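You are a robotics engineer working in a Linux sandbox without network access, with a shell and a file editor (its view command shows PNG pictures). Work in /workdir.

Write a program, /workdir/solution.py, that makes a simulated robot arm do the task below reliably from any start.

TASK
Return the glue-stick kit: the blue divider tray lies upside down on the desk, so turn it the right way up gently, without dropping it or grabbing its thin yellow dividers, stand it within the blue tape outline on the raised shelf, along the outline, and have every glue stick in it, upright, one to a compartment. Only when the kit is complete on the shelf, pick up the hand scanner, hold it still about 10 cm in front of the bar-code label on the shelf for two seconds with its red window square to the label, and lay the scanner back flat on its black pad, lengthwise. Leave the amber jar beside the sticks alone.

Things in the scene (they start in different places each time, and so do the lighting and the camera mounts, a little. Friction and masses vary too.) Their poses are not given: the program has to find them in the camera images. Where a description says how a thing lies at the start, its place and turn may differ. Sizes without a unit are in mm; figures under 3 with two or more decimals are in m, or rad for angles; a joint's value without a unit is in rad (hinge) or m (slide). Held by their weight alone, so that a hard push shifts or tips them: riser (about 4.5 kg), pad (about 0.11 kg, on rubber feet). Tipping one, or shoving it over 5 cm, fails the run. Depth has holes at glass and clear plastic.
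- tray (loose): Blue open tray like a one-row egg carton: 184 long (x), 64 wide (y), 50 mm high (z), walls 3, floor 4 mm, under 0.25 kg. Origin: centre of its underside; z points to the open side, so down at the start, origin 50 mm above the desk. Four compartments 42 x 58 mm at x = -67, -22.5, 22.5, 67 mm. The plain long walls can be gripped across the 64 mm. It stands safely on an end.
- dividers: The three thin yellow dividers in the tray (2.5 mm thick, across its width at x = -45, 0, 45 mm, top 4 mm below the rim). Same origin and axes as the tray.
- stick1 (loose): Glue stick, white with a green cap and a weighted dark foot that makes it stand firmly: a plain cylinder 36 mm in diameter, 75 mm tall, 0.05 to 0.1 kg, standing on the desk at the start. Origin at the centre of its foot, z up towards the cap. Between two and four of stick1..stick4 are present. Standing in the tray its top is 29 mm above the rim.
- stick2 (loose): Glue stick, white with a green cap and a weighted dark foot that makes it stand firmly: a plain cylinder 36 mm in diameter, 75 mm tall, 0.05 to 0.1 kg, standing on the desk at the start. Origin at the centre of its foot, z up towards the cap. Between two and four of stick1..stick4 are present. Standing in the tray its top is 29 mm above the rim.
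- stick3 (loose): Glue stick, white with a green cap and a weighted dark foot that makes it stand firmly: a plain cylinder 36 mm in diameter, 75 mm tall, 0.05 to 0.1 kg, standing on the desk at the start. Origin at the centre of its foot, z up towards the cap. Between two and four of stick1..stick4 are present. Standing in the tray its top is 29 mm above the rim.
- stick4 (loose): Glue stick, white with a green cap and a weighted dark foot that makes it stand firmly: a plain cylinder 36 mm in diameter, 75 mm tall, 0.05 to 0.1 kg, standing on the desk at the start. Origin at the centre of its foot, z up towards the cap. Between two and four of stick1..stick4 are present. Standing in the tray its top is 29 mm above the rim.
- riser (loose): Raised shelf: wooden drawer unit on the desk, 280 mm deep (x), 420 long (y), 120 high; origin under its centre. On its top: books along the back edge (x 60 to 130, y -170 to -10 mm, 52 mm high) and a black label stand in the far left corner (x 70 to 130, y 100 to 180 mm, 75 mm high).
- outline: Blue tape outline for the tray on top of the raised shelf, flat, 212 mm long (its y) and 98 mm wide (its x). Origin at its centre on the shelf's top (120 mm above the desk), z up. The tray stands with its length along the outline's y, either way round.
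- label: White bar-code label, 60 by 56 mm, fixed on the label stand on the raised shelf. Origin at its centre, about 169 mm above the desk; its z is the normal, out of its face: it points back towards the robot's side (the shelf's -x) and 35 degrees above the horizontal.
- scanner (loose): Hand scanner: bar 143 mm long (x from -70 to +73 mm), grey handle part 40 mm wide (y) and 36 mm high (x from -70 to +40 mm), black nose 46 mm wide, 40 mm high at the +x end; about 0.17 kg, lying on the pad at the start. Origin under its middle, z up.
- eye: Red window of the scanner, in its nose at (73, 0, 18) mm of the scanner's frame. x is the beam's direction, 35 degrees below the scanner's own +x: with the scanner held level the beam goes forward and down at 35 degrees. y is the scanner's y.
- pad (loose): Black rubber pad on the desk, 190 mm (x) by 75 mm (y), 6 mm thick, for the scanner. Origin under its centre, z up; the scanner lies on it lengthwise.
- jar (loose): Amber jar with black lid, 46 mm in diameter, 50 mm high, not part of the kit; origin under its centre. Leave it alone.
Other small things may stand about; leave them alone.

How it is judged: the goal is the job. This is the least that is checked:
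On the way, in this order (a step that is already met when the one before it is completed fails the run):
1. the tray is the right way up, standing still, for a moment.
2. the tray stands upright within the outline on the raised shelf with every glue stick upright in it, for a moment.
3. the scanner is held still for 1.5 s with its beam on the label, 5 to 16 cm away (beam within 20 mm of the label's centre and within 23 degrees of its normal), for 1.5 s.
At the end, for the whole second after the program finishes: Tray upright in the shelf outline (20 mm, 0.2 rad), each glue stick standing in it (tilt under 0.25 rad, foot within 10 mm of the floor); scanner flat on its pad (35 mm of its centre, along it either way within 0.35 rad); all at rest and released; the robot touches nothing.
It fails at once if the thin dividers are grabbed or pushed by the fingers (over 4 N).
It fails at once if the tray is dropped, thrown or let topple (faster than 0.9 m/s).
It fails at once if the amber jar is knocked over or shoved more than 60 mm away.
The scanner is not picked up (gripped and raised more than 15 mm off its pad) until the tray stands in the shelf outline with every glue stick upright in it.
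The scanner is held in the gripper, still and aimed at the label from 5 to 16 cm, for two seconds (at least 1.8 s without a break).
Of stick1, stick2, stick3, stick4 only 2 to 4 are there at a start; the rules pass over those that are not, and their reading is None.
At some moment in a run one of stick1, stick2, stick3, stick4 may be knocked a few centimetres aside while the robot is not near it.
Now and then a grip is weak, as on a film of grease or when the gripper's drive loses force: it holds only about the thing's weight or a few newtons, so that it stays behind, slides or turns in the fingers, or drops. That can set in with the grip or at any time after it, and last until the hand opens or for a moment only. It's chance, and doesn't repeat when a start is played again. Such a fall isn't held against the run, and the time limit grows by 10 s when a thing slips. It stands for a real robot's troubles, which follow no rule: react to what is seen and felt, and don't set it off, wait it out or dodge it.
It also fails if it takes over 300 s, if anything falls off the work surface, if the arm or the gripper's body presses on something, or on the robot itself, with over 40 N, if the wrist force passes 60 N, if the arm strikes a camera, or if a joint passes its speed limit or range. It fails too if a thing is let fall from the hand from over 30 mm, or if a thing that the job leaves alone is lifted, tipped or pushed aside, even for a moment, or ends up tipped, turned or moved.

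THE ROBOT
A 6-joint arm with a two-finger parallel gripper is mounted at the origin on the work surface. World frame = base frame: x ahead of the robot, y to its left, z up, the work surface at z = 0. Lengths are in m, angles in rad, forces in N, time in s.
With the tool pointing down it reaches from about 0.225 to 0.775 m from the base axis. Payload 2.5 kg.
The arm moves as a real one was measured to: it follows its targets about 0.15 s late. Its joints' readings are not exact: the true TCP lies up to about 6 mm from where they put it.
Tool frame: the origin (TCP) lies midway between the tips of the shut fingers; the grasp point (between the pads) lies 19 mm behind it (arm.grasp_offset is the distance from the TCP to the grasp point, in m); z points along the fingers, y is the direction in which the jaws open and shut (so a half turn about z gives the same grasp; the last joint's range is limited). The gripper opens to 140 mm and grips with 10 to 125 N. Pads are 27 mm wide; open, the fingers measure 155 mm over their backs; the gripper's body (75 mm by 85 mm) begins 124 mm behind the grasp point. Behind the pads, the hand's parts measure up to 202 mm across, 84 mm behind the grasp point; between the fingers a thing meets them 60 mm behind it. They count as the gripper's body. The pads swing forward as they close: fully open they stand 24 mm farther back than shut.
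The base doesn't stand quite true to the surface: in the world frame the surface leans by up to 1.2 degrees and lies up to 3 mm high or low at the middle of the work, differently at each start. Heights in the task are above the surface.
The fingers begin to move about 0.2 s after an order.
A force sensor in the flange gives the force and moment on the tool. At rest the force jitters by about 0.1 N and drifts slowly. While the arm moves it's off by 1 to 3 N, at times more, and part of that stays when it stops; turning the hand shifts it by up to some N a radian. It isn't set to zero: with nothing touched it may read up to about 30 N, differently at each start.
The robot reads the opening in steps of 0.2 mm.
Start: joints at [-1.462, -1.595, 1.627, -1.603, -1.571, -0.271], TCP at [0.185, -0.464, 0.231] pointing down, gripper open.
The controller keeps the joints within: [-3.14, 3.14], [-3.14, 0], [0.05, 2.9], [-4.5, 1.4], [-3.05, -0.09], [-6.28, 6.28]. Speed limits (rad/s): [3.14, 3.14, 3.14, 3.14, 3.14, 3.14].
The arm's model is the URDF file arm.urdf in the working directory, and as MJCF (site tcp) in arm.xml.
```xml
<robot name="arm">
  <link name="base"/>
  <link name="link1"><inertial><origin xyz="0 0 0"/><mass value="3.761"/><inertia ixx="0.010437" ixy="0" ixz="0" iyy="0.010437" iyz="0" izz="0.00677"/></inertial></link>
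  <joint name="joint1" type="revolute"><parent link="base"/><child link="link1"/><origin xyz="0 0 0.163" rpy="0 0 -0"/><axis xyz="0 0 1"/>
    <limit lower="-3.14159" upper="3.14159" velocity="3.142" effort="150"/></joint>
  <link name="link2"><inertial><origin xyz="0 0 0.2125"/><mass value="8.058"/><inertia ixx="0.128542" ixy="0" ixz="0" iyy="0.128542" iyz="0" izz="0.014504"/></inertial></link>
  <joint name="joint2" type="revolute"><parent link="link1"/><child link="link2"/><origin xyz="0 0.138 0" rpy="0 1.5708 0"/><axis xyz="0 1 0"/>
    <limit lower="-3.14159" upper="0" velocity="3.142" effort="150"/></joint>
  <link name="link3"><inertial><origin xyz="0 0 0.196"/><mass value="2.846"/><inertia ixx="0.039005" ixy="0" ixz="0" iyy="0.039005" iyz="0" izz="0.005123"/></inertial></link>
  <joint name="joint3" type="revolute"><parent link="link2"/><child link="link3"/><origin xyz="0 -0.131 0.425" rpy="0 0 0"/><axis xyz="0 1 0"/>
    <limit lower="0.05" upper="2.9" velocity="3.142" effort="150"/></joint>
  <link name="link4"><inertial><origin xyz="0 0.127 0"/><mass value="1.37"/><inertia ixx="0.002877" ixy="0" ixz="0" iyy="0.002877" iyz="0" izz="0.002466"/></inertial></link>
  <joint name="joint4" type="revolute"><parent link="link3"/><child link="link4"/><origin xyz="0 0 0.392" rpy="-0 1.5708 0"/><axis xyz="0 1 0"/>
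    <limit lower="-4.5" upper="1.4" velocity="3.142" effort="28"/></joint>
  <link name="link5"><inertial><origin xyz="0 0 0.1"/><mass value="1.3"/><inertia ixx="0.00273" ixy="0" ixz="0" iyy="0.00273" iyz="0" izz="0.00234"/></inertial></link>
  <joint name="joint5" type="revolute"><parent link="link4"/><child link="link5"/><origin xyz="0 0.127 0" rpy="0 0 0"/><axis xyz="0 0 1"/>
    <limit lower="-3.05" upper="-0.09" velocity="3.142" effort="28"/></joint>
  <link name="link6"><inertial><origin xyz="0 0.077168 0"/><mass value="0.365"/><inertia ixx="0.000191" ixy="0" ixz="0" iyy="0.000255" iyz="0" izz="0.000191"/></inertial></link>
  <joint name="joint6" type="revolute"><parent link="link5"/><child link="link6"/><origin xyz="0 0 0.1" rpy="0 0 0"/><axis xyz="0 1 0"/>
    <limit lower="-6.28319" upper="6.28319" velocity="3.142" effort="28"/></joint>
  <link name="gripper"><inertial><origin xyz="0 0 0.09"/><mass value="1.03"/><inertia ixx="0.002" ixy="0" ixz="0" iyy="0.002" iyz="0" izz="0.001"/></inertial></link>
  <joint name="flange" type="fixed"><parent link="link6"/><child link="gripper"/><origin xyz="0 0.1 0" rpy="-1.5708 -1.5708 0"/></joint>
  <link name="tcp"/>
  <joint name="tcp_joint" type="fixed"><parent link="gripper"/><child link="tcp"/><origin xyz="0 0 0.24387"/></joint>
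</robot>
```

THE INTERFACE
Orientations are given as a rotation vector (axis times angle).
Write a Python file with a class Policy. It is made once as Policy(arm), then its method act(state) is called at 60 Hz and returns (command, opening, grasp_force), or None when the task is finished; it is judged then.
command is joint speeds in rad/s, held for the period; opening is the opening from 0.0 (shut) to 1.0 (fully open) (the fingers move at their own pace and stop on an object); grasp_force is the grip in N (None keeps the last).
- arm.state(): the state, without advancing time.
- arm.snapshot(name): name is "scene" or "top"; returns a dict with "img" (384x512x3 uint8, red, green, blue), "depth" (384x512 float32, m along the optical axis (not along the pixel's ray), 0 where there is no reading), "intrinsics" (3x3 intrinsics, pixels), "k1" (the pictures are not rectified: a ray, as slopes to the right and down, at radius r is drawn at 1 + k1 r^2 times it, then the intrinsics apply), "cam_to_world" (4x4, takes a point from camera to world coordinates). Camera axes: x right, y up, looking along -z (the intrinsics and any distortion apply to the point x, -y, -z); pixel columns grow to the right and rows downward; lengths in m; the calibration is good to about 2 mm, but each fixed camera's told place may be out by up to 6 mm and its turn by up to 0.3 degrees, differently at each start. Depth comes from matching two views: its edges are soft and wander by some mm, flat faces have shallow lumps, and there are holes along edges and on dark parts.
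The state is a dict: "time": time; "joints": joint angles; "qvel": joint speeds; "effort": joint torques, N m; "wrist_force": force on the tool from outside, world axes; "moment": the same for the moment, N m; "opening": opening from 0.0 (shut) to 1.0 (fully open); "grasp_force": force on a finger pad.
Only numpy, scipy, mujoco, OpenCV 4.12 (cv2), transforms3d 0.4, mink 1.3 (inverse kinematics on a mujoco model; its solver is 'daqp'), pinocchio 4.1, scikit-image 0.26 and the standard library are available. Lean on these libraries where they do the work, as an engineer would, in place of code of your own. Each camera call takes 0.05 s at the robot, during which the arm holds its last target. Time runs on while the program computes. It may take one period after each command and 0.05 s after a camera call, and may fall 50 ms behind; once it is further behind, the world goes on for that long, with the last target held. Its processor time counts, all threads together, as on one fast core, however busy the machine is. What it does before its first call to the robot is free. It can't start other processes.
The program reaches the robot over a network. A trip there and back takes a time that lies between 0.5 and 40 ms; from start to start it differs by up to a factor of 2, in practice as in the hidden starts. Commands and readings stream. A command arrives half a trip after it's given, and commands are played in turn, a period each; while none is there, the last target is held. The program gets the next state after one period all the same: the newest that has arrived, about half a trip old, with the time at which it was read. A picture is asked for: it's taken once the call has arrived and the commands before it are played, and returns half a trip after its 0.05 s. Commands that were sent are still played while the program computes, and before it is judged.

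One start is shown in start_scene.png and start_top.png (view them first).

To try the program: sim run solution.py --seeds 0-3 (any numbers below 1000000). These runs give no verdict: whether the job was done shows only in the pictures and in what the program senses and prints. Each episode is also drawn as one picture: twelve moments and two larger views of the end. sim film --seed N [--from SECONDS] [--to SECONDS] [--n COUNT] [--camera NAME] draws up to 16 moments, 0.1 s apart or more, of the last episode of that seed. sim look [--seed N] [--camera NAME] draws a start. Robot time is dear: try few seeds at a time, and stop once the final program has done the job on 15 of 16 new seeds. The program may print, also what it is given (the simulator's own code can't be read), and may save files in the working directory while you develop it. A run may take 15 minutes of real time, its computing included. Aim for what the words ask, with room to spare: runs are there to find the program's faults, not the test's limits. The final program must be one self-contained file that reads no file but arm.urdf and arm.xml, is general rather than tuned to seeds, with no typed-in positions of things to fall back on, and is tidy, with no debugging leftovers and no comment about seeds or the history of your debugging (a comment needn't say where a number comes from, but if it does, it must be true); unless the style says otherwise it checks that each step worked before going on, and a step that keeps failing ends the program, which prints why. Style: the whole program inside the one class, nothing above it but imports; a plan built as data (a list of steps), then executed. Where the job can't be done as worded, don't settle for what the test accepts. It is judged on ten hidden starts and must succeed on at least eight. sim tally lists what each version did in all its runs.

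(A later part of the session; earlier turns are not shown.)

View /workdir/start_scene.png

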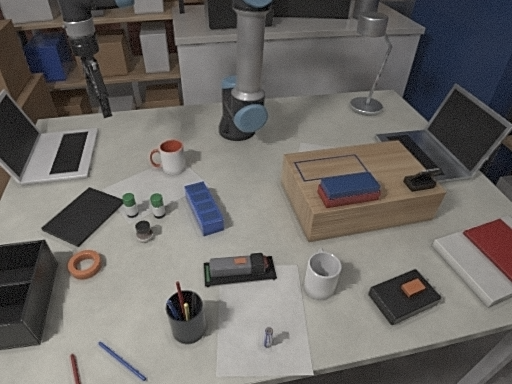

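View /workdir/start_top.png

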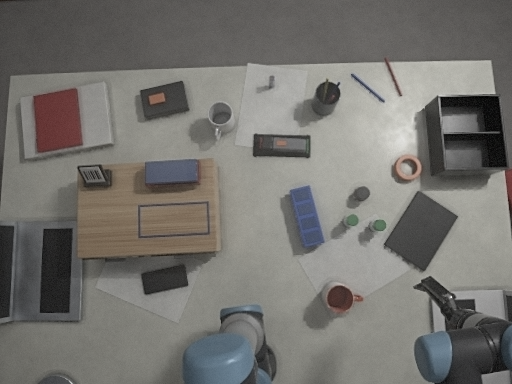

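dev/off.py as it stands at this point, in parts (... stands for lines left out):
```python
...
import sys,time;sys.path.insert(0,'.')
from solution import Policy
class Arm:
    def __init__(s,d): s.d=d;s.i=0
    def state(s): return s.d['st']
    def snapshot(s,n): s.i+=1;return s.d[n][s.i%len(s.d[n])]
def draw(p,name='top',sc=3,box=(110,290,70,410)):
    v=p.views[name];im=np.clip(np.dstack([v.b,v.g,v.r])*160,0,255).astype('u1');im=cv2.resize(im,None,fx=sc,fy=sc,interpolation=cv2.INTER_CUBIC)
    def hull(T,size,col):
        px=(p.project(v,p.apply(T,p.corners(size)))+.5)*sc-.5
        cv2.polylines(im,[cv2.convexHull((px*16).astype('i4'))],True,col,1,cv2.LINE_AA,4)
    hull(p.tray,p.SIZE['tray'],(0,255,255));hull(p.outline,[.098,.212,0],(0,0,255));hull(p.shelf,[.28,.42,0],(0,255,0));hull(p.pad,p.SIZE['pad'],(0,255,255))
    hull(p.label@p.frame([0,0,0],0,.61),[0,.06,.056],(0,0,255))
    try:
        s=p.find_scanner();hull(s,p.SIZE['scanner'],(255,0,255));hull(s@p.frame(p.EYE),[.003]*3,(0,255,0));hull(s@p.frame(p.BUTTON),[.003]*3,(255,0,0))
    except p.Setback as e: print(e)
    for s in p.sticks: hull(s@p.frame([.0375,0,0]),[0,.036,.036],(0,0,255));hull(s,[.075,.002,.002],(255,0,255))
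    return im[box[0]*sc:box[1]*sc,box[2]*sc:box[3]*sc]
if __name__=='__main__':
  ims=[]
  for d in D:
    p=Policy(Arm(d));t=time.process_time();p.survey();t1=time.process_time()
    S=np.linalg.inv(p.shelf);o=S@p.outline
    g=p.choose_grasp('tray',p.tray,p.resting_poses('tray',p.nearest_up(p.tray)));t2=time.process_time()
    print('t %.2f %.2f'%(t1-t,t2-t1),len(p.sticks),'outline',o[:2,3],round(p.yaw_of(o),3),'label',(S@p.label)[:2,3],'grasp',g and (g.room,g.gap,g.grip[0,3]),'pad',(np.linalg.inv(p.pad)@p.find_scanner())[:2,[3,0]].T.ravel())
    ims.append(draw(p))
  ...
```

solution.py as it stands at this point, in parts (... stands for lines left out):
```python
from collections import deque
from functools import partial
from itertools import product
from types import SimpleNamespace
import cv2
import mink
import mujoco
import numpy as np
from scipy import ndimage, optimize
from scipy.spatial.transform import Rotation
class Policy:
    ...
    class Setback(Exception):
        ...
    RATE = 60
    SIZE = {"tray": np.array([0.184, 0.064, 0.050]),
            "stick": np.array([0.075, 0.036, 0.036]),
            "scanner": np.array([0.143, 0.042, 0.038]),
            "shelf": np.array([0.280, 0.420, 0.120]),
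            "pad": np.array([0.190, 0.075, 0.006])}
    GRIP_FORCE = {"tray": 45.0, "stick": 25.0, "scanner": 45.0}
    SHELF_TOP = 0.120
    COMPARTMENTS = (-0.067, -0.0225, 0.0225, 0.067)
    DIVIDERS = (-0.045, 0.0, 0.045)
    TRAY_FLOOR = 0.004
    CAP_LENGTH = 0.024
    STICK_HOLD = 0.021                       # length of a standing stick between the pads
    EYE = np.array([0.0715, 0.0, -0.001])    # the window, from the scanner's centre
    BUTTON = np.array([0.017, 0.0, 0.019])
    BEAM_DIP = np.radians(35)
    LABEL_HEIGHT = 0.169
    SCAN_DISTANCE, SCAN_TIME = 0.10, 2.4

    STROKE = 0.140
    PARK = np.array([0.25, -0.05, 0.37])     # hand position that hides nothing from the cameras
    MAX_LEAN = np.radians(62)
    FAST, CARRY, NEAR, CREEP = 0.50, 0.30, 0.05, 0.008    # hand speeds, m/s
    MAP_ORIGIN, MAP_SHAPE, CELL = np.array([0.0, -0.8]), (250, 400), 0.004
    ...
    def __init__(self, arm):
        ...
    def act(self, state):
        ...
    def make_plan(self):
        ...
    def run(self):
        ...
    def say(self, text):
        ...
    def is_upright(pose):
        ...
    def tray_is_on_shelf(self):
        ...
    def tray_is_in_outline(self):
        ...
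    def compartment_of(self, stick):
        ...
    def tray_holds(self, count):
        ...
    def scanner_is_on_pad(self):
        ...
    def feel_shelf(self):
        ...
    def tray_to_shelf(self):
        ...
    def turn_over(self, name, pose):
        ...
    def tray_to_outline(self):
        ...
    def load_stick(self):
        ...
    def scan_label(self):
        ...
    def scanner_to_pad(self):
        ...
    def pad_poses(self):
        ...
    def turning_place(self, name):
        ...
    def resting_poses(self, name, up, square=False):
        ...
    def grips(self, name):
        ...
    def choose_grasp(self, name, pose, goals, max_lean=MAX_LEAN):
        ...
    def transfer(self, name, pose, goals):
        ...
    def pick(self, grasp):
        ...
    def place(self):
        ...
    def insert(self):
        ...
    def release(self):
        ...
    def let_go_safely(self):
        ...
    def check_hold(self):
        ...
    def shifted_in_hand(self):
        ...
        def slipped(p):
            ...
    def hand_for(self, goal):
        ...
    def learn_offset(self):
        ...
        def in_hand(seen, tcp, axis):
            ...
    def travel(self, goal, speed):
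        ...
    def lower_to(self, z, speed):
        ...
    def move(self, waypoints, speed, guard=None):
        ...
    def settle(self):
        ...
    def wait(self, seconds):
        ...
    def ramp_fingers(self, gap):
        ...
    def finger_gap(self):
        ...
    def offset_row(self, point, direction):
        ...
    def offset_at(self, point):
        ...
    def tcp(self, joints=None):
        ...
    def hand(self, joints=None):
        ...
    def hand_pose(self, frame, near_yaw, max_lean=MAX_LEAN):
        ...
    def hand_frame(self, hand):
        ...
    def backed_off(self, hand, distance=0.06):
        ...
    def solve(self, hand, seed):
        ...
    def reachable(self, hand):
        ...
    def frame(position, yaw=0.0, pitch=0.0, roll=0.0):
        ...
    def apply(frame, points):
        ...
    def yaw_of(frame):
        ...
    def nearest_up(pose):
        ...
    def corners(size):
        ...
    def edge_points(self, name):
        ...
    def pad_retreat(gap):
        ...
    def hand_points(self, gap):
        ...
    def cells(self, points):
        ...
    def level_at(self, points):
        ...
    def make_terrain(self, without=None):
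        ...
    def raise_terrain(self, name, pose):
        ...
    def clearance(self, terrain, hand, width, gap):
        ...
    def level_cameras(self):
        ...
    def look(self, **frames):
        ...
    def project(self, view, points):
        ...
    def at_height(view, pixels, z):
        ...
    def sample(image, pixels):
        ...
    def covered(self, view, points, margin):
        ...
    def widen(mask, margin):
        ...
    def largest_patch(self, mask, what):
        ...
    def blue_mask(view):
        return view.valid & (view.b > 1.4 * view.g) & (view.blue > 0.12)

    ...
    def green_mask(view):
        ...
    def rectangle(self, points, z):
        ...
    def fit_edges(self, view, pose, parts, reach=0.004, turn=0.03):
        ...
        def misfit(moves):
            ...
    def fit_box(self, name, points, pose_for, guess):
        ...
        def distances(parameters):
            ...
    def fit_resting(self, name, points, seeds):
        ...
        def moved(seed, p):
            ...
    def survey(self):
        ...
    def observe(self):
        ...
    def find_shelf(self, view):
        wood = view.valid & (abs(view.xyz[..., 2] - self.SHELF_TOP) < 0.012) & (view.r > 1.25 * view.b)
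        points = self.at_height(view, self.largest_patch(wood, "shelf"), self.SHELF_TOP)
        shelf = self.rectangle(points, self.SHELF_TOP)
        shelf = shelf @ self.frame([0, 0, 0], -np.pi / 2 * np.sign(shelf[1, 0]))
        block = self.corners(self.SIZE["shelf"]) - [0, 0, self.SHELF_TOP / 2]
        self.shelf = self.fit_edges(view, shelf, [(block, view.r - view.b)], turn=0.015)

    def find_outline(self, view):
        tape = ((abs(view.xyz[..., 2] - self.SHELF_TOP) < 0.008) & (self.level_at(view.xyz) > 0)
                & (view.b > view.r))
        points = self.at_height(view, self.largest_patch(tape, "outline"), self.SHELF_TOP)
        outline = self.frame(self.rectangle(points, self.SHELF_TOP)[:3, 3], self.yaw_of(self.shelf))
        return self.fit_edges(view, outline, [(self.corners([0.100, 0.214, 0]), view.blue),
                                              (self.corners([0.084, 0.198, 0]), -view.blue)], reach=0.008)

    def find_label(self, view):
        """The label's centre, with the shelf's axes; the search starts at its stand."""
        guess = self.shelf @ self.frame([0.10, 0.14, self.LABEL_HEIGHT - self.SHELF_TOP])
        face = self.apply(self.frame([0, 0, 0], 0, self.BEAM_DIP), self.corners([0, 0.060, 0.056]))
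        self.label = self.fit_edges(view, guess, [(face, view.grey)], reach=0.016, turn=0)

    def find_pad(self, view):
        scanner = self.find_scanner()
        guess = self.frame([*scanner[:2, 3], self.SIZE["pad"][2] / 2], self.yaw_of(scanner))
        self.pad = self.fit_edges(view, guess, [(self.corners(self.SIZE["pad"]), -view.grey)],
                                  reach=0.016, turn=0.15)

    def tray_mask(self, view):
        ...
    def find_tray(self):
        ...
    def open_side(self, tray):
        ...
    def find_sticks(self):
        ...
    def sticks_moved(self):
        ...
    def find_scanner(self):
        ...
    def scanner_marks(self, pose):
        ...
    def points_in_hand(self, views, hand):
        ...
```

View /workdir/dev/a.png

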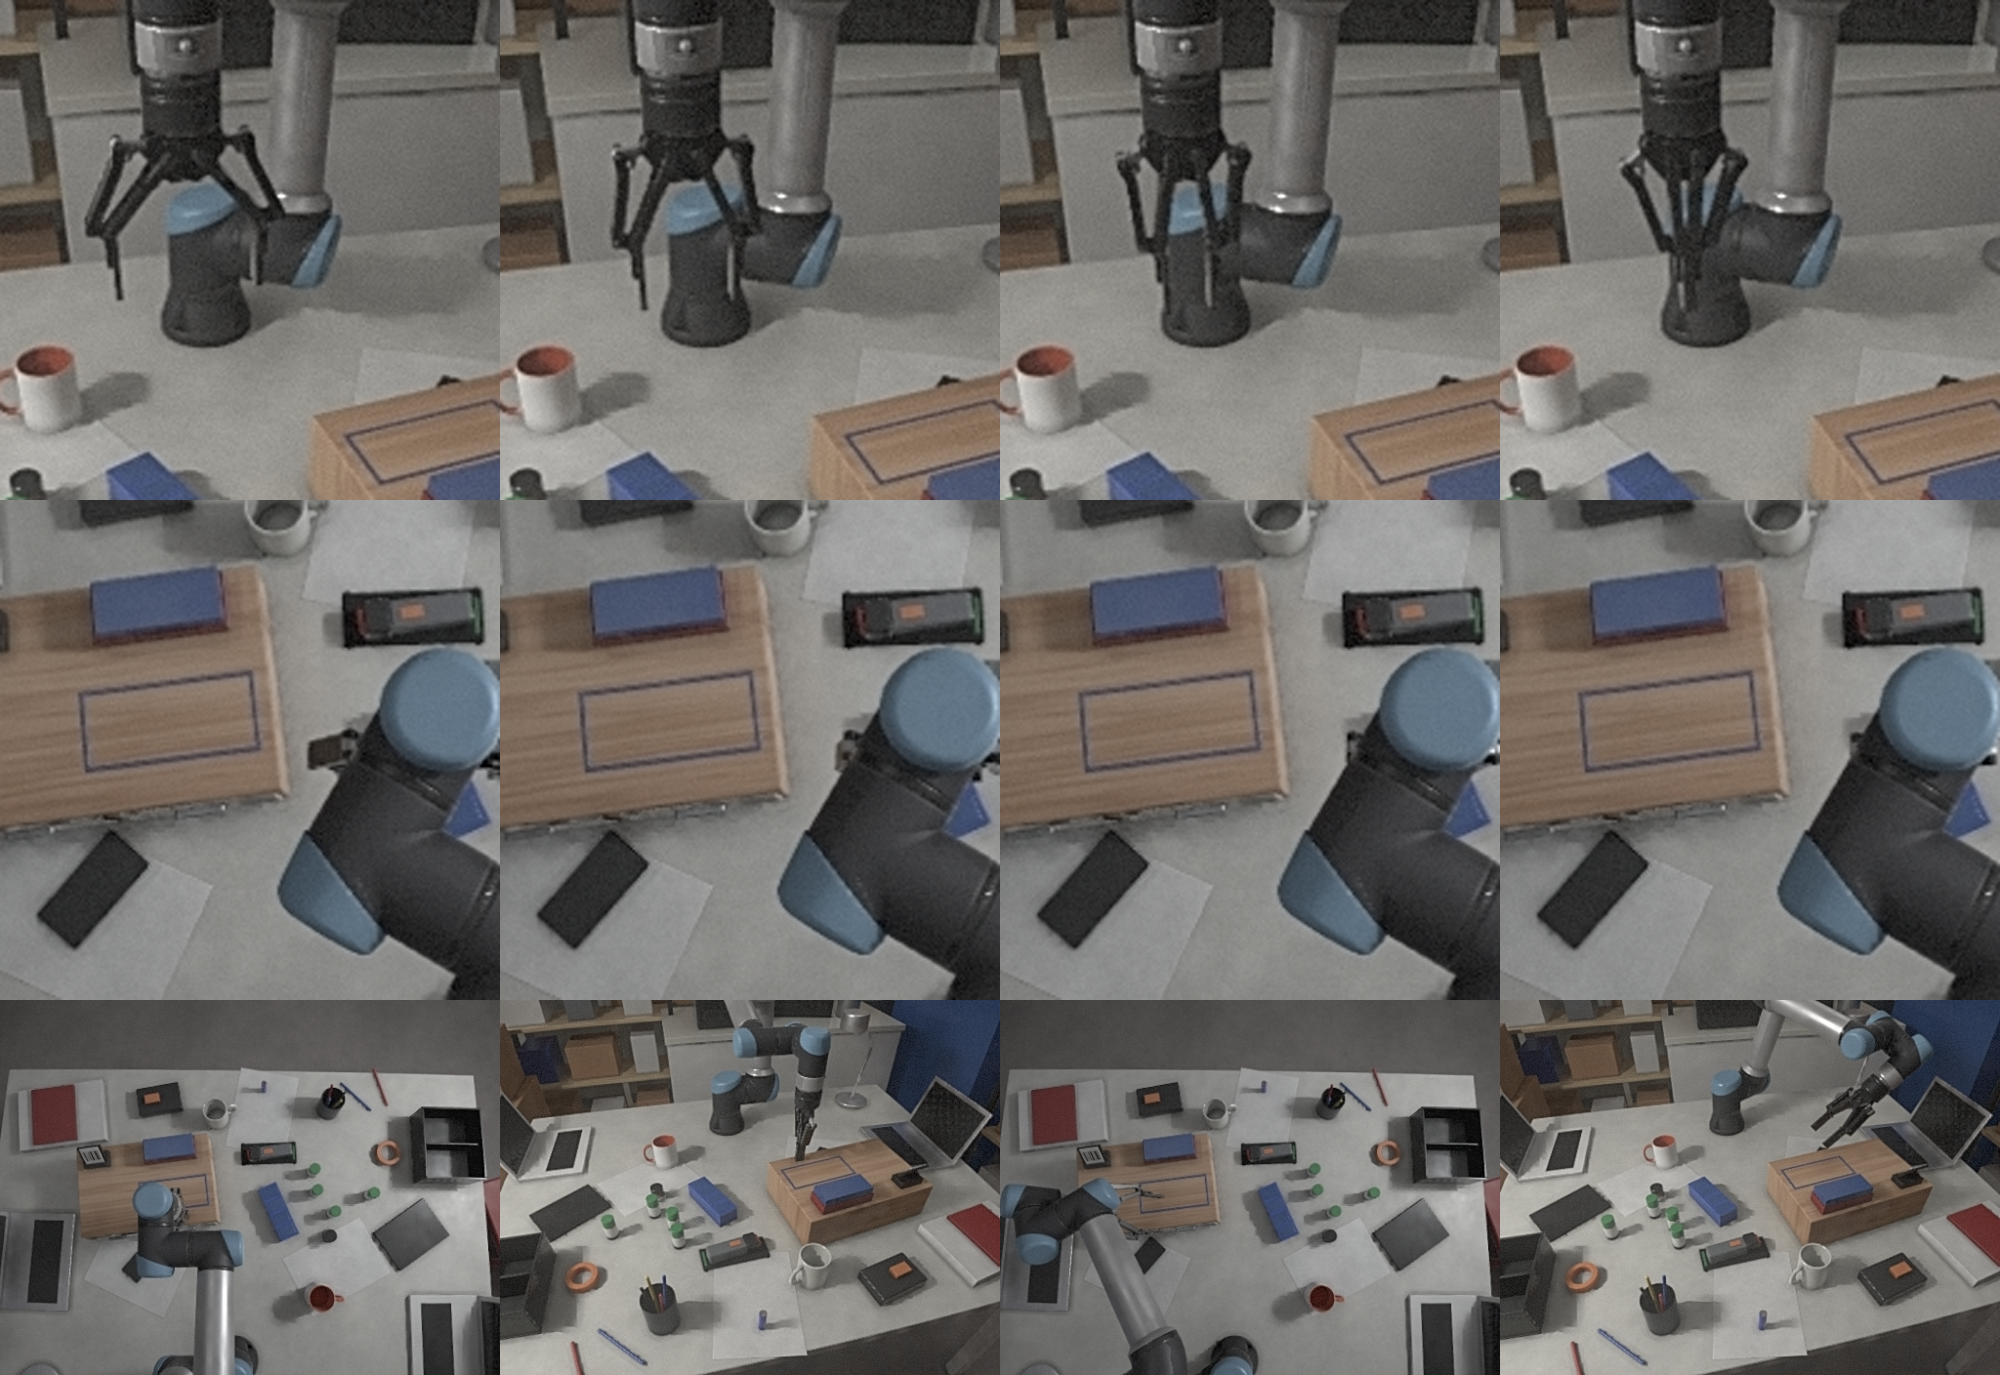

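```bash
cd /workdir; cat > dev/v4.py <<'E'
exec(open('dev/u.py').read())
im=np.mean([k['img'] for k in D[0]['top']],0)
print(im[180:192,190].round().T);print(im[222,248:282].round().T);print(im[180,320:344].round().T)
im=np.mean([k['img'] for k in D[5]['top']],0)
print(im[188:200,170].round().T)
rows=[]
for d in(D[0],D[5]):
  im=np.mean([k['img'] for k in d['top']],0)[130:260,140:380];r,g,b=im.transpose(2,0,1)
  rows.append(np.hstack([im.mean(2),128+1.5*(b-(r+g)/2)]))
cv2.imwrite('dev/a.png',cv2.resize(np.clip(np.vstack(rows),0,255).astype('u1'),None,fx=4,fy=4,interpolation=0))
E
python3 dev/v4.py
```

View /workdir/dev/a.png

```text
[[140. 137. 139. 140.  88.  69. 129. 140. 139. 136. 132. 131.]
 [120. 119. 123. 128.  79.  60. 118. 125. 121. 116. 111. 110.]
 [100. 101. 109. 120.  75.  57. 112. 114. 104.  97.  90.  89.]]
[[103.  99.  99.  98.  93.  87.  76.  63.  68.  65.  65.  63.  63.  60.  61.  63.  57.  55.  58.  63.  66.  66.  63.  66.  74.  62.  74. 113. 133. 136. 140.
  140. 139. 146.]
 [ 99.  95.  95.  95.  92.  88.  80.  71.  78.  77.  78.  76.  76.  74.  75.  77.  71.  69.  72.  77.  79.  80.  77.  79.  86.  73.  83. 119. 137. 139. 142.
  141. 140. 147.]
 [ 94.  91.  92.  95.  96.  98.  98.  97. 111. 113. 116. 115. 114. 112. 112. 114. 107. 105. 107. 112. 114. 114. 111. 113. 120. 105. 111. 141. 151. 147. 146.
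  143. 140. 147.]]
[[ 75.  70.  65.  61.  61.  87. 101.  79.  78.  91.  91.  90.  85.  86.  85.  88.  89.  91. 106. 138. 162. 165. 167. 167.]
 [ 75.  70.  66.  62.  63.  91. 110.  94. 100. 121. 127. 130. 128. 130. 128. 130. 127. 124. 131. 155. 171. 169. 169. 167.]
 [ 73.  68.  63.  59.  60.  86. 101.  80.  81.  95.  97.  97.  93.  95.  93.  96.  95.  96. 109. 139. 161. 162. 163. 163.]]
[[104. 107. 113. 117. 119. 126.  82.  62. 112. 127. 118. 125.]
 [ 88.  91.  97. 101. 104. 114.  71.  52. 101. 113. 101. 107.]
 [ 74.  76.  83.  88.  94. 107.  67.  48.  94. 102.  88.  91.]]
```

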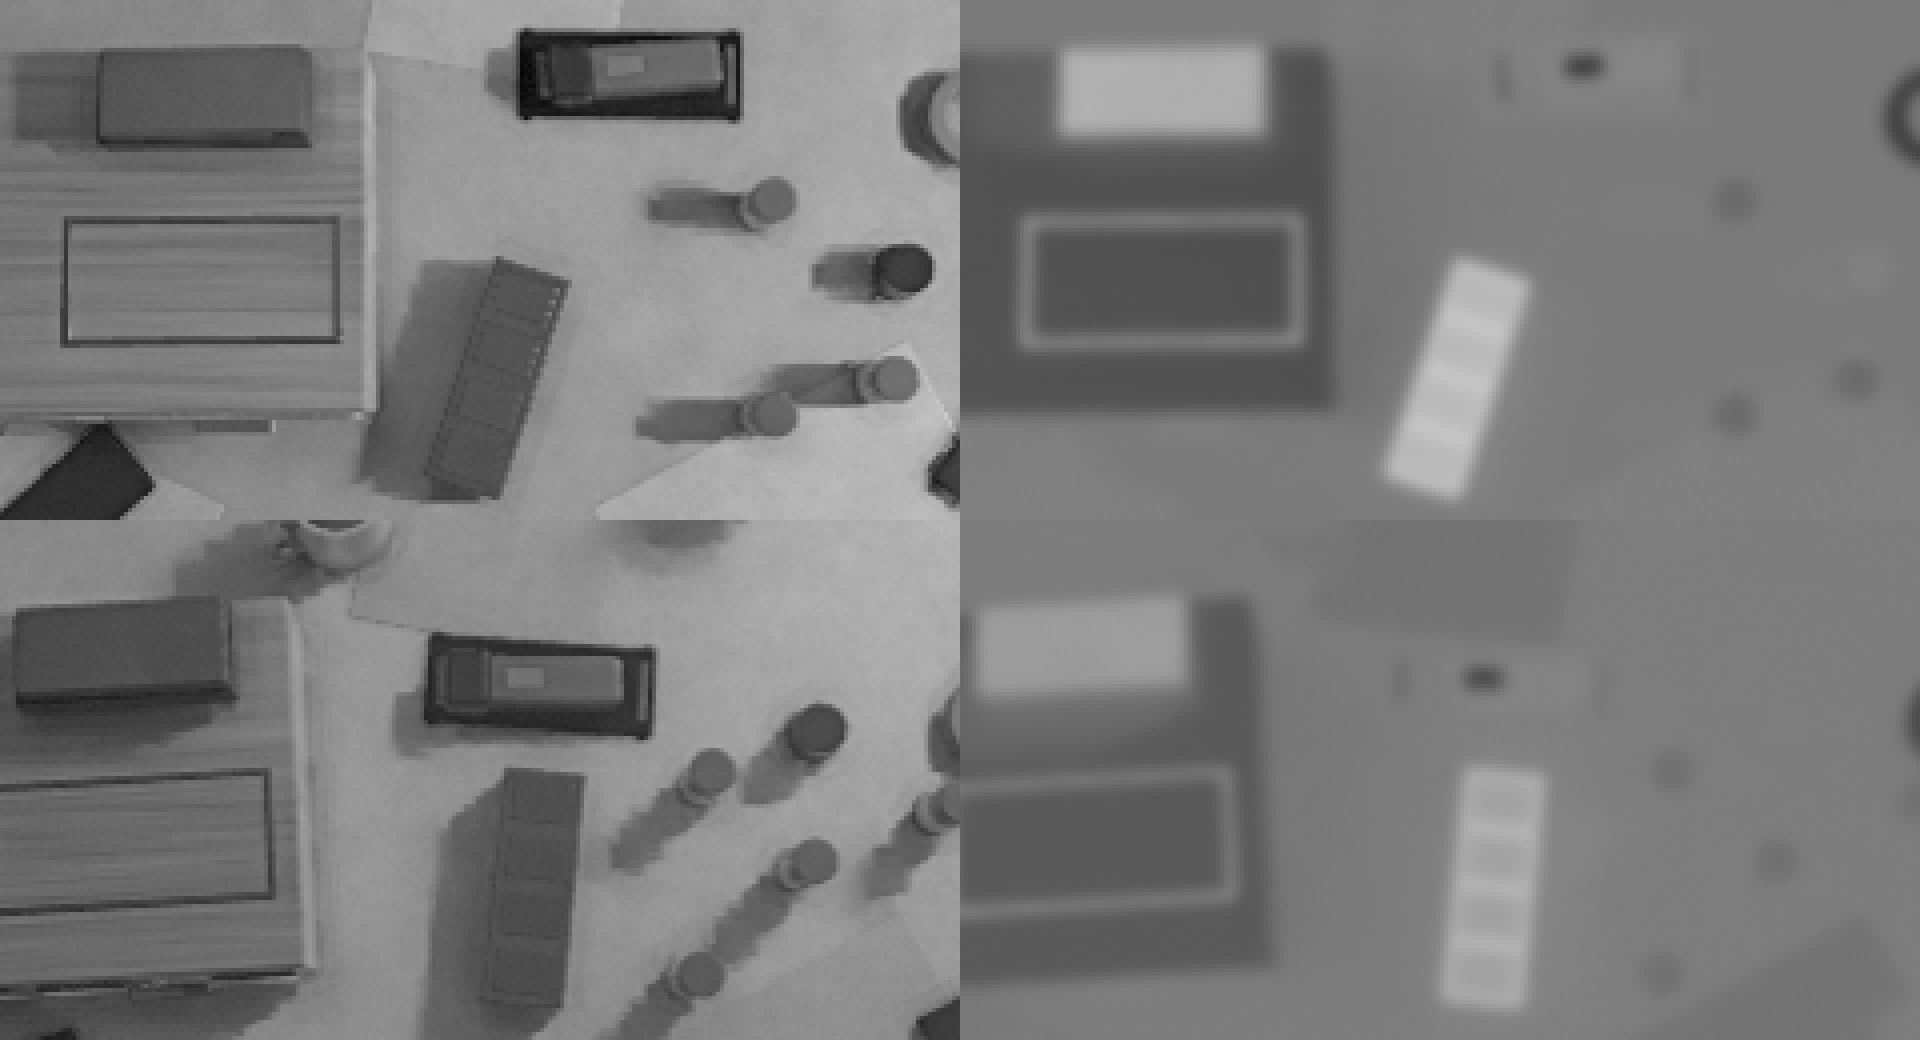

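```bash
cd /workdir; python3 - <<'E'
s=open('solution.py').read()
a=s.index("        tape = ((abs(view.xyz");b=s.index("    def find_label")
s=s[:a]+'''        kernel = np.ones((7, 7))
        dark = cv2.morphologyEx(view.grey, cv2.MORPH_BLACKHAT, kernel)
        bluer = cv2.morphologyEx(view.blue, cv2.MORPH_TOPHAT, kernel)
        tape = ((abs(view.xyz[..., 2] - self.SHELF_TOP) < 0.010) & (self.level_at(view.xyz) > 0)
                & (dark > 0.08) & (bluer > 0.04))
        points = self.at_height(view, self.largest_patch(tape, "outline"), self.SHELF_TOP)
        outline = self.frame(self.rectangle(points, self.SHELF_TOP)[:3, 3], self.yaw_of(self.shelf))
        return self.fit_edges(view, outline, [(self.corners([0.102, 0.216, 0]), -view.grey),
                                              (self.corners([0.092, 0.206, 0]), view.grey)], reach=0.012)

'''+s[b:]
s=s.replace("(view.b > 1.4 * view.g) & (view.blue > 0.12)","(view.b > 1.25 * view.g) & (view.blue > 0.12)")
open('solution.py','w').write(s)
E
sed -i 's/^    ims.append(draw(p))/    ims.append(draw(p));v=p.views["top"];oc=p.fit_edges(v,p.outline,[(p.corners([.104,.218,0]),v.blue),(p.corners([.09,.204,0]),-v.blue)]);print("   chroma shift",1000*(oc-p.outline)[:2,3],"scene",1000*(p.find_outline(p.views["scene"])-p.outline)[:2,3])/' dev/off.py
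OMP_NUM_THREADS=1 python3 dev/off.py | grep -v '^\[.*scanner'
```

View /workdir/dev/a.png

```text
[  0.0 s]   rest tray 0.93 0.44 [-0.   0.   2.8 -0.  -0.2 -0.2]
t 0.76 0.02 3 outline [-0.0397 -0.085 ] 0.01 label [0.099 0.14 ] grasp (np.float64(0.024), np.float64(0.098), np.float64(-0.029999999999999995)) pad [0.0071 0.0027 0.9968 0.0794]
   chroma shift [-1.2521 -1.2564] scene [-0.0122  0.0358]
[  0.0 s]   rest tray 0.53 0.30 [ 0.  -0.1  1.8  0.1 -0.4 -2.3]
t 0.71 0.02 4 outline [-0.0499 -0.0836] -0.017 label [0.0932 0.1384] grasp (np.float64(0.024), np.float64(0.098), np.float64(2.525471439640269e-18)) pad [-0.003   0.0018  0.9982  0.0606]
   chroma shift [ 0.0094 -0.9965] scene [0.0049 0.074 ]
[  0.0 s]   rest tray 0.42 0.29 [ 0.   0.1  1.4 -0.3 -0.   2.7]
t 0.81 0.02 3 outline [-0.0426 -0.084 ] 0.013 label [0.0969 0.1397] grasp (np.float64(0.024), np.float64(0.098), np.float64(2.525471439640269e-18)) pad [-0.0008  0.0022  0.9995 -0.033 ]
   chroma shift [-0.2855 -0.5679] scene [-0.1179  0.0344]
[  0.0 s]   rest tray 0.50 0.23 [-0.  -0.   2.4  0.2 -0.4  2. ]
t 0.73 0.02 3 outline [-0.0459 -0.0854] -0.029 label [0.0955 0.1387] grasp (np.float64(0.024), np.float64(0.098), np.float64(2.525471439640269e-18)) pad [ 0.0009  0.003   0.9984 -0.0564]
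   chroma shift [-0.2309  1.6927] scene [-0.0553  0.046 ]
[  0.0 s]   rest tray 0.61 0.52 [-0.1 -0.1  1.1  0.1 -2.4 -3.5]
t 0.82 0.02 3 outline [-0.0401 -0.0845] 0.0 label [0.0985 0.1408] grasp (np.float64(0.024), np.float64(0.098), np.float64(-0.029999999999999995)) pad [-0.0044 -0.0041  0.9969 -0.0783]
   chroma shift [-0.505  -0.0099] scene [-0.0358  0.0751]
[  0.0 s]   rest tray 0.56 0.25 [-0.1 -1.4  1.9  1.  -1.   2.8]
t 0.80 0.02 4 outline [-0.0432 -0.0846] -0.004 label [0.0986 0.1401] grasp (np.float64(0.024), np.float64(0.098), np.float64(2.525471439640269e-18)) pad [0.0078 0.0043 0.9995 0.0316]
   chroma shift [ 0.2475 -0.5725] scene [ 0.0076 -0.0003]
[  0.0 s]   rest tray 0.87 0.66 [ 0.1  0.2  2.1  0.1 -0.   1.4]
t 0.82 0.02 4 outline [-0.0431 -0.0969] -0.029 label [0.0999 0.1388] grasp (np.float64(0.024), np.float64(0.098), np.float64(2.525471439640269e-18)) pad [-0.0118 -0.0034  0.9996 -0.0279]
   chroma shift [ 2.3929 12.7012] scene [-0.066   0.0967]
[  0.0 s]   rest tray 0.38 0.22 [-0.   0.   1.9 -0.   0.5 -0.9]
t 0.77 0.02 3 outline [-0.0419 -0.084 ] 0.001 label [0.0982 0.14  ] grasp (np.float64(0.024), np.float64(0.098), np.float64(0.0)) pad [ 0.012  -0.0004  0.9997  0.0254]
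   chroma shift [ 0.1226 -0.9398] scene [0.0023 0.0368]
[  0.0 s]   rest tray 0.64 0.37 [-0.   0.1  2.   0.3 -0.3  2.9]
t 0.88 0.03 4 outline [-0.0421 -0.0851] 0.001 label [0.0983 0.1387] grasp (np.float64(0.024), np.float64(0.098), np.float64(2.525471439640269e-18)) pad [-0.004  -0.0028  0.9998 -0.0197]
   chroma shift [ 1.3766 -0.278 ] scene [-0.0027  0.0003]
[  0.0 s]   rest tray 0.42 0.30 [-0.1 -0.   1.1  0.   1.4  0.2]
t 0.70 0.02 2 outline [-0.0458 -0.0872] -0.002 label [0.0954 0.1379] grasp (np.float64(0.024), np.float64(0.098), np.float64(-0.0369847730092564)) pad [-0.0069  0.0043  0.9985  0.0553]
   chroma shift [0.3813 0.0538] scene [ 0.0234 -0.0642]
[  0.0 s]   rest tray 0.72 0.55 [-0.1  0.   1.7 -0.2 -0.2 -2.1]
t 0.68 0.02 2 outline [-0.0383 -0.0842] -0.004 label [0.1005 0.1399] grasp (np.float64(0.024), np.float64(0.098), np.float64(0.0)) pad [-0.0036  0.0034  0.9999 -0.0154]
   chroma shift [-1.4024 -0.0523] scene [0.0398 0.1439]
[  0.0 s]   rest tray 0.46 0.35 [-0.1 -0.   1.4  0.4  0.5  3.3]
t 0.77 0.02 2 outline [-0.0393 -0.0844] 0.006 label [0.0993 0.1397] grasp (np.float64(0.024), np.float64(0.098), np.float64(0.0369847730092564)) pad [-0.0028  0.0022  0.9997  0.023 ]
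   chroma shift [-0.5295 -0.0749] scene [-0.0806 -0.0569]
```

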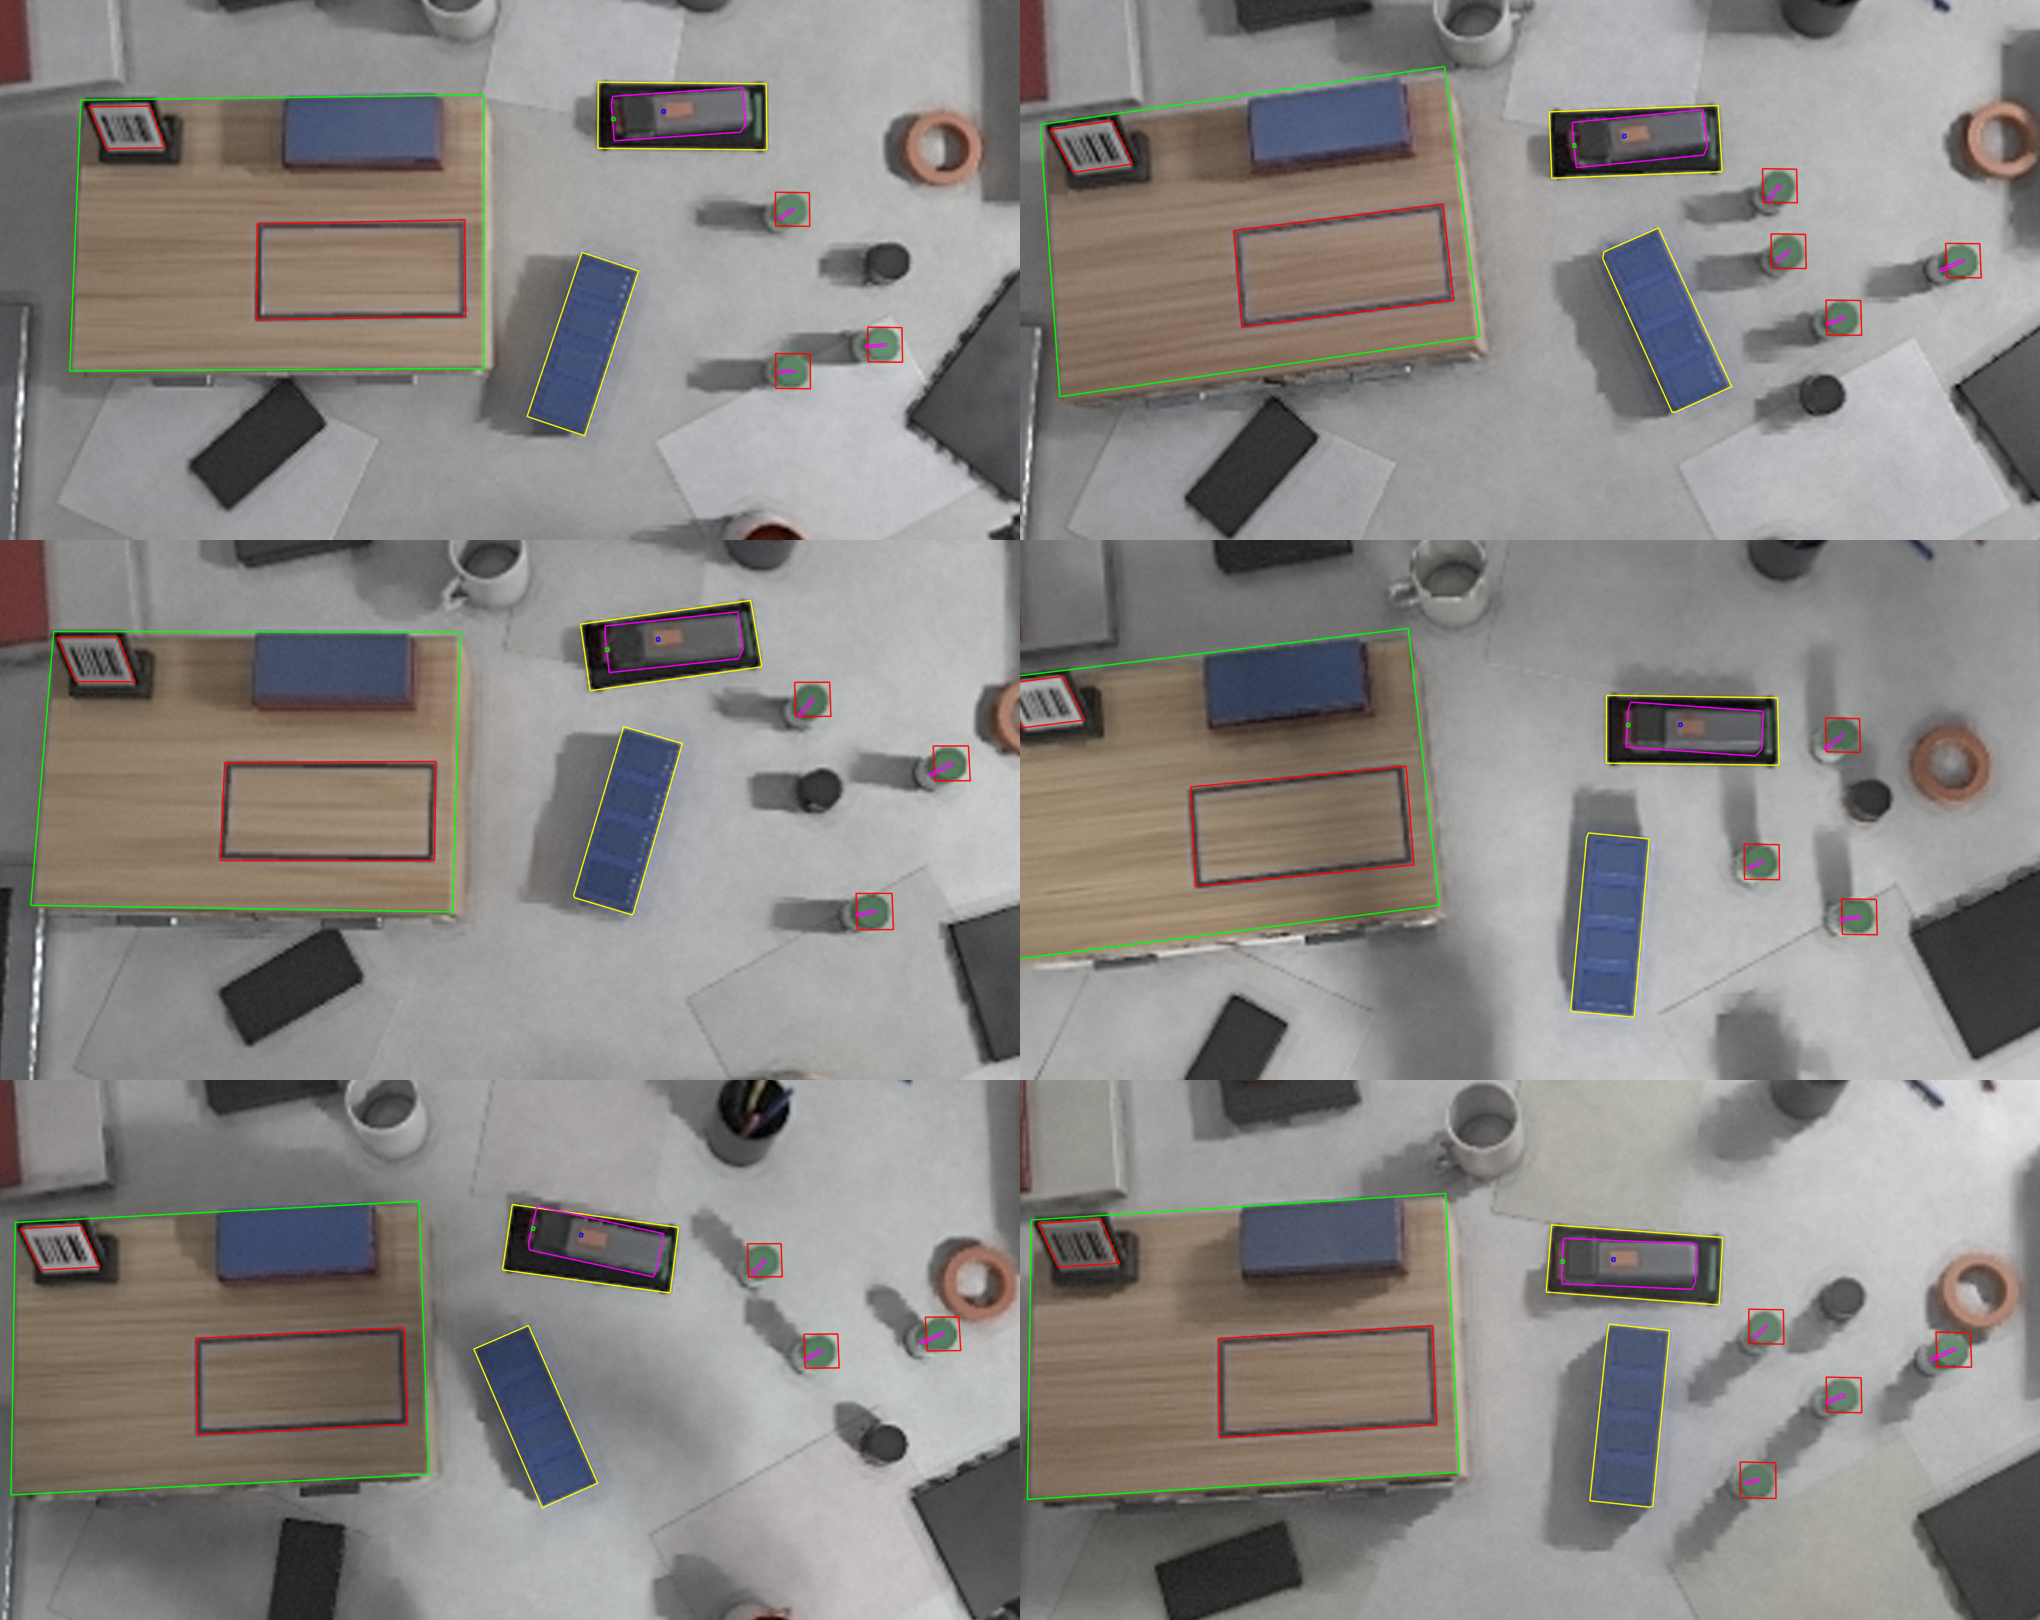

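```bash
cd /workdir; python3 - <<'E'
s=open('solution.py').read()
s=s.replace("[(block, view.r - view.b)], turn=0.015)","[(block, view.r - view.b)], reach=0.010)")
s=s.replace("(view.r > 1.25 * view.b)","(view.r > 1.15 * view.b)")
s=s.replace("(dark > 0.08) & (bluer > 0.04))","(dark > 0.05) & (bluer > 0.025))")
s=s.replace("BUTTON = np.array([0.017,","BUTTON = np.array([0.008,")
s=s.replace("reach=0.016, turn=0.15)","reach=0.020, turn=0.15)")
open('solution.py','w').write(s)
E
OMP_NUM_THREADS=1 python3 dev/off.py | grep -v '^\[.*rest'|uniq|cut -c1-150
cat > dev/v5.py <<'E'
exec(open('dev/off.py').read().split("if __name__")[0])
Policy.say=lambda s,t:0
rows=[]
for d in(D[0],D[3],D[5]):
  p=Policy(Arm(d));p.survey();r=[]
  for s in p.sticks[:3]:
    for n,key in(('top',0),('top',1),('scene',0)):
      v=p.views[n];c=p.project(v,s[:3,3]).round().astype(int);w=14 if n=='top' else 20;sc=220/(2*w)
      im=np.clip(np.dstack([v.b,v.g,v.r])*160 if not key else np.dstack([v.green]*3)*900,0,255).astype('u1')[c[1]-w:c[1]+w,c[0]-w:c[0]+w];im=cv2.resize(im,(220,220),interpolation=cv2.INTER_CUBIC)
      a=np.linspace(0,6.29,40)
      for x in(.0375,.0135,-.0375):
        px=(p.project(v,p.apply(s,np.c_[a*0+x,.018*np.cos(a),.018*np.sin(a)]))-c+w+.5)*sc-.5
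        for q in px[::2]: cv2.circle(im,tuple(q.round().astype(int).tolist()),0,(0,0,255),2)
      r.append(im)
  rows.append(np.hstack(r))
cv2.imwrite('dev/a.png',np.vstack(rows))
E
python3 dev/v5.py
```

View /workdir/dev/a.png

```text
[  0.0 s]   scanner 0.98 [ 0.5   0.01  0.09  0.04  0.24 -0.21 -0.16 -0.24]
t 1.62 0.03 3 outline [-0.0397 -0.085 ] 0.01 label [0.099 0.14 ] grasp (np.float64(0.024), np.float64(0.098), np.float64(-0.029999999999999995)) pad [
[  0.0 s]   scanner 0.98 [ 0.5   0.01  0.09  0.04  0.24 -0.21 -0.16 -0.24]
   chroma shift [-1.2528 -1.2429] scene [-0.0119  0.0391]
[  0.0 s]   scanner 0.99 [ 0.43  0.    0.08  0.02  0.08 -0.26 -0.2  -0.28]
t 0.89 0.03 4 outline [-0.0499 -0.0835] -0.017 label [0.0932 0.1385] grasp (np.float64(0.024), np.float64(0.098), np.float64(2.525471439640269e-18)) p
[  0.0 s]   scanner 0.99 [ 0.43  0.    0.08  0.02  0.08 -0.26 -0.2  -0.28]
   chroma shift [ 0.0036 -0.9986] scene [-0.0096  0.0825]
[  0.0 s]   scanner 0.99 [ 0.46  0.    0.08  0.03  0.14 -0.23 -0.17 -0.25]
t 1.13 0.03 3 outline [-0.0438 -0.0829] 0.009 label [0.0967 0.1392] grasp (np.float64(0.024), np.float64(0.098), np.float64(2.525471439640269e-18)) pa
[  0.0 s]   scanner 0.99 [ 0.46  0.    0.08  0.03  0.14 -0.23 -0.17 -0.25]
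   chroma shift [-0.2689 -1.5062] scene [ 0.0999 -0.0739]
[  0.0 s]   scanner 0.99 [ 0.51  0.14  0.22  0.22  0.07 -0.19 -0.19 -0.27]
t 1.45 0.03 3 outline [-0.0459 -0.0853] -0.029 label [0.0955 0.1387] grasp (np.float64(0.024), np.float64(0.098), np.float64(2.525471439640269e-18)) p
[  0.0 s]   scanner 0.99 [ 0.51  0.14  0.22  0.22  0.07 -0.19 -0.19 -0.27]
   chroma shift [-0.2354  1.6925] scene [-0.0667  0.1134]
[  0.0 s]   scanner 0.98 [ 0.45  0.01  0.09  0.05  0.14 -0.26 -0.2  -0.27]
t 1.47 0.03 3 outline [-0.04   -0.0845] 0.0 label [0.0986 0.1408] grasp (np.float64(0.024), np.float64(0.098), np.float64(-0.029999999999999995)) pad 
[  0.0 s]   scanner 0.98 [ 0.45  0.01  0.09  0.05  0.14 -0.26 -0.2  -0.27]
   chroma shift [-0.4974  0.0035] scene [-0.03    0.1167]
[  0.0 s]   scanner 1.00 [ 0.37 -0.03  0.06 -0.01  0.06 -0.25 -0.18 -0.26]
t 1.00 0.02 4 outline [-0.0432 -0.0846] -0.004 label [0.0986 0.1401] grasp (np.float64(0.024), np.float64(0.098), np.float64(2.525471439640269e-18)) p
[  0.0 s]   scanner 1.00 [ 0.37 -0.03  0.06 -0.01  0.06 -0.25 -0.18 -0.26]
   chroma shift [ 0.2439 -0.5506] scene [-0.0095 -0.0078]
[  0.0 s]   scanner 0.99 [ 0.42 -0.03  0.05 -0.01  0.14 -0.24 -0.18 -0.26]
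t 1.09 0.02 4 outline [-0.0427 -0.0831] -0.029 label [0.0999 0.1388] grasp (np.float64(0.024), np.float64(0.098), np.float64(2.525471439640269e-18)) p
[  0.0 s]   scanner 0.99 [ 0.42 -0.03  0.05 -0.01  0.14 -0.24 -0.18 -0.26]
   chroma shift [ 2.0458 -1.1503] scene [-0.1305  0.0381]
[  0.0 s]   scanner 0.98 [ 0.45  0.01  0.1   0.02  0.14 -0.27 -0.19 -0.27]
t 1.29 0.04 3 outline [-0.0419 -0.084 ] 0.001 label [0.0982 0.14  ] grasp (np.float64(0.024), np.float64(0.098), np.float64(0.0)) pad [ 0.012  -0.0004
[  0.0 s]   scanner 0.98 [ 0.45  0.01  0.1   0.02  0.14 -0.27 -0.19 -0.27]
   chroma shift [ 0.1114 -0.9406] scene [0.0298 0.0569]
[  0.0 s]   scanner 0.96 [ 0.41  0.01  0.09  0.02  0.06 -0.28 -0.21 -0.29]
t 1.53 0.04 4 outline [-0.0421 -0.0851] 0.001 label [0.0983 0.1387] grasp (np.float64(0.024), np.float64(0.098), np.float64(2.525471439640269e-18)) pa
[  0.0 s]   scanner 0.96 [ 0.41  0.01  0.09  0.02  0.06 -0.28 -0.21 -0.29]
   chroma shift [ 1.3879 -0.2845] scene [0.0351 0.0255]
[  0.0 s]   scanner 1.00 [ 0.52  0.01  0.09  0.04  0.15 -0.25 -0.19 -0.26]
t 1.34 0.04 2 outline [-0.0457 -0.0872] -0.003 label [0.0954 0.1379] grasp (np.float64(0.024), np.float64(0.098), np.float64(-0.0369847730092564)) pad
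[  0.0 s]   scanner 1.00 [ 0.52  0.01  0.09  0.04  0.15 -0.25 -0.19 -0.26]
   chroma shift [0.3899 0.0554] scene [ 0.0006 -0.1397]
[  0.0 s]   scanner 0.98 [ 0.36 -0.05  0.02 -0.04  0.12 -0.24 -0.17 -0.25]
t 1.41 0.04 2 outline [-0.0383 -0.0842] -0.004 label [0.1005 0.1399] grasp (np.float64(0.024), np.float64(0.098), np.float64(0.0)) pad [-0.0036  0.003
[  0.0 s]   scanner 0.98 [ 0.36 -0.05  0.02 -0.04  0.12 -0.24 -0.17 -0.25]
   chroma shift [-1.3941 -0.0519] scene [0.0058 0.1663]
[  0.0 s]   scanner 1.00 [ 0.43 -0.04  0.04 -0.02  0.17 -0.25 -0.19 -0.27]
t 1.14 0.05 2 outline [-0.0393 -0.0843] 0.006 label [0.0993 0.1397] grasp (np.float64(0.024), np.float64(0.098), np.float64(0.0369847730092564)) pad [
[  0.0 s]   scanner 1.00 [ 0.43 -0.04  0.04 -0.02  0.17 -0.25 -0.19 -0.27]
   chroma shift [-0.5322 -0.1665] scene [-0.0953 -0.1303]
```

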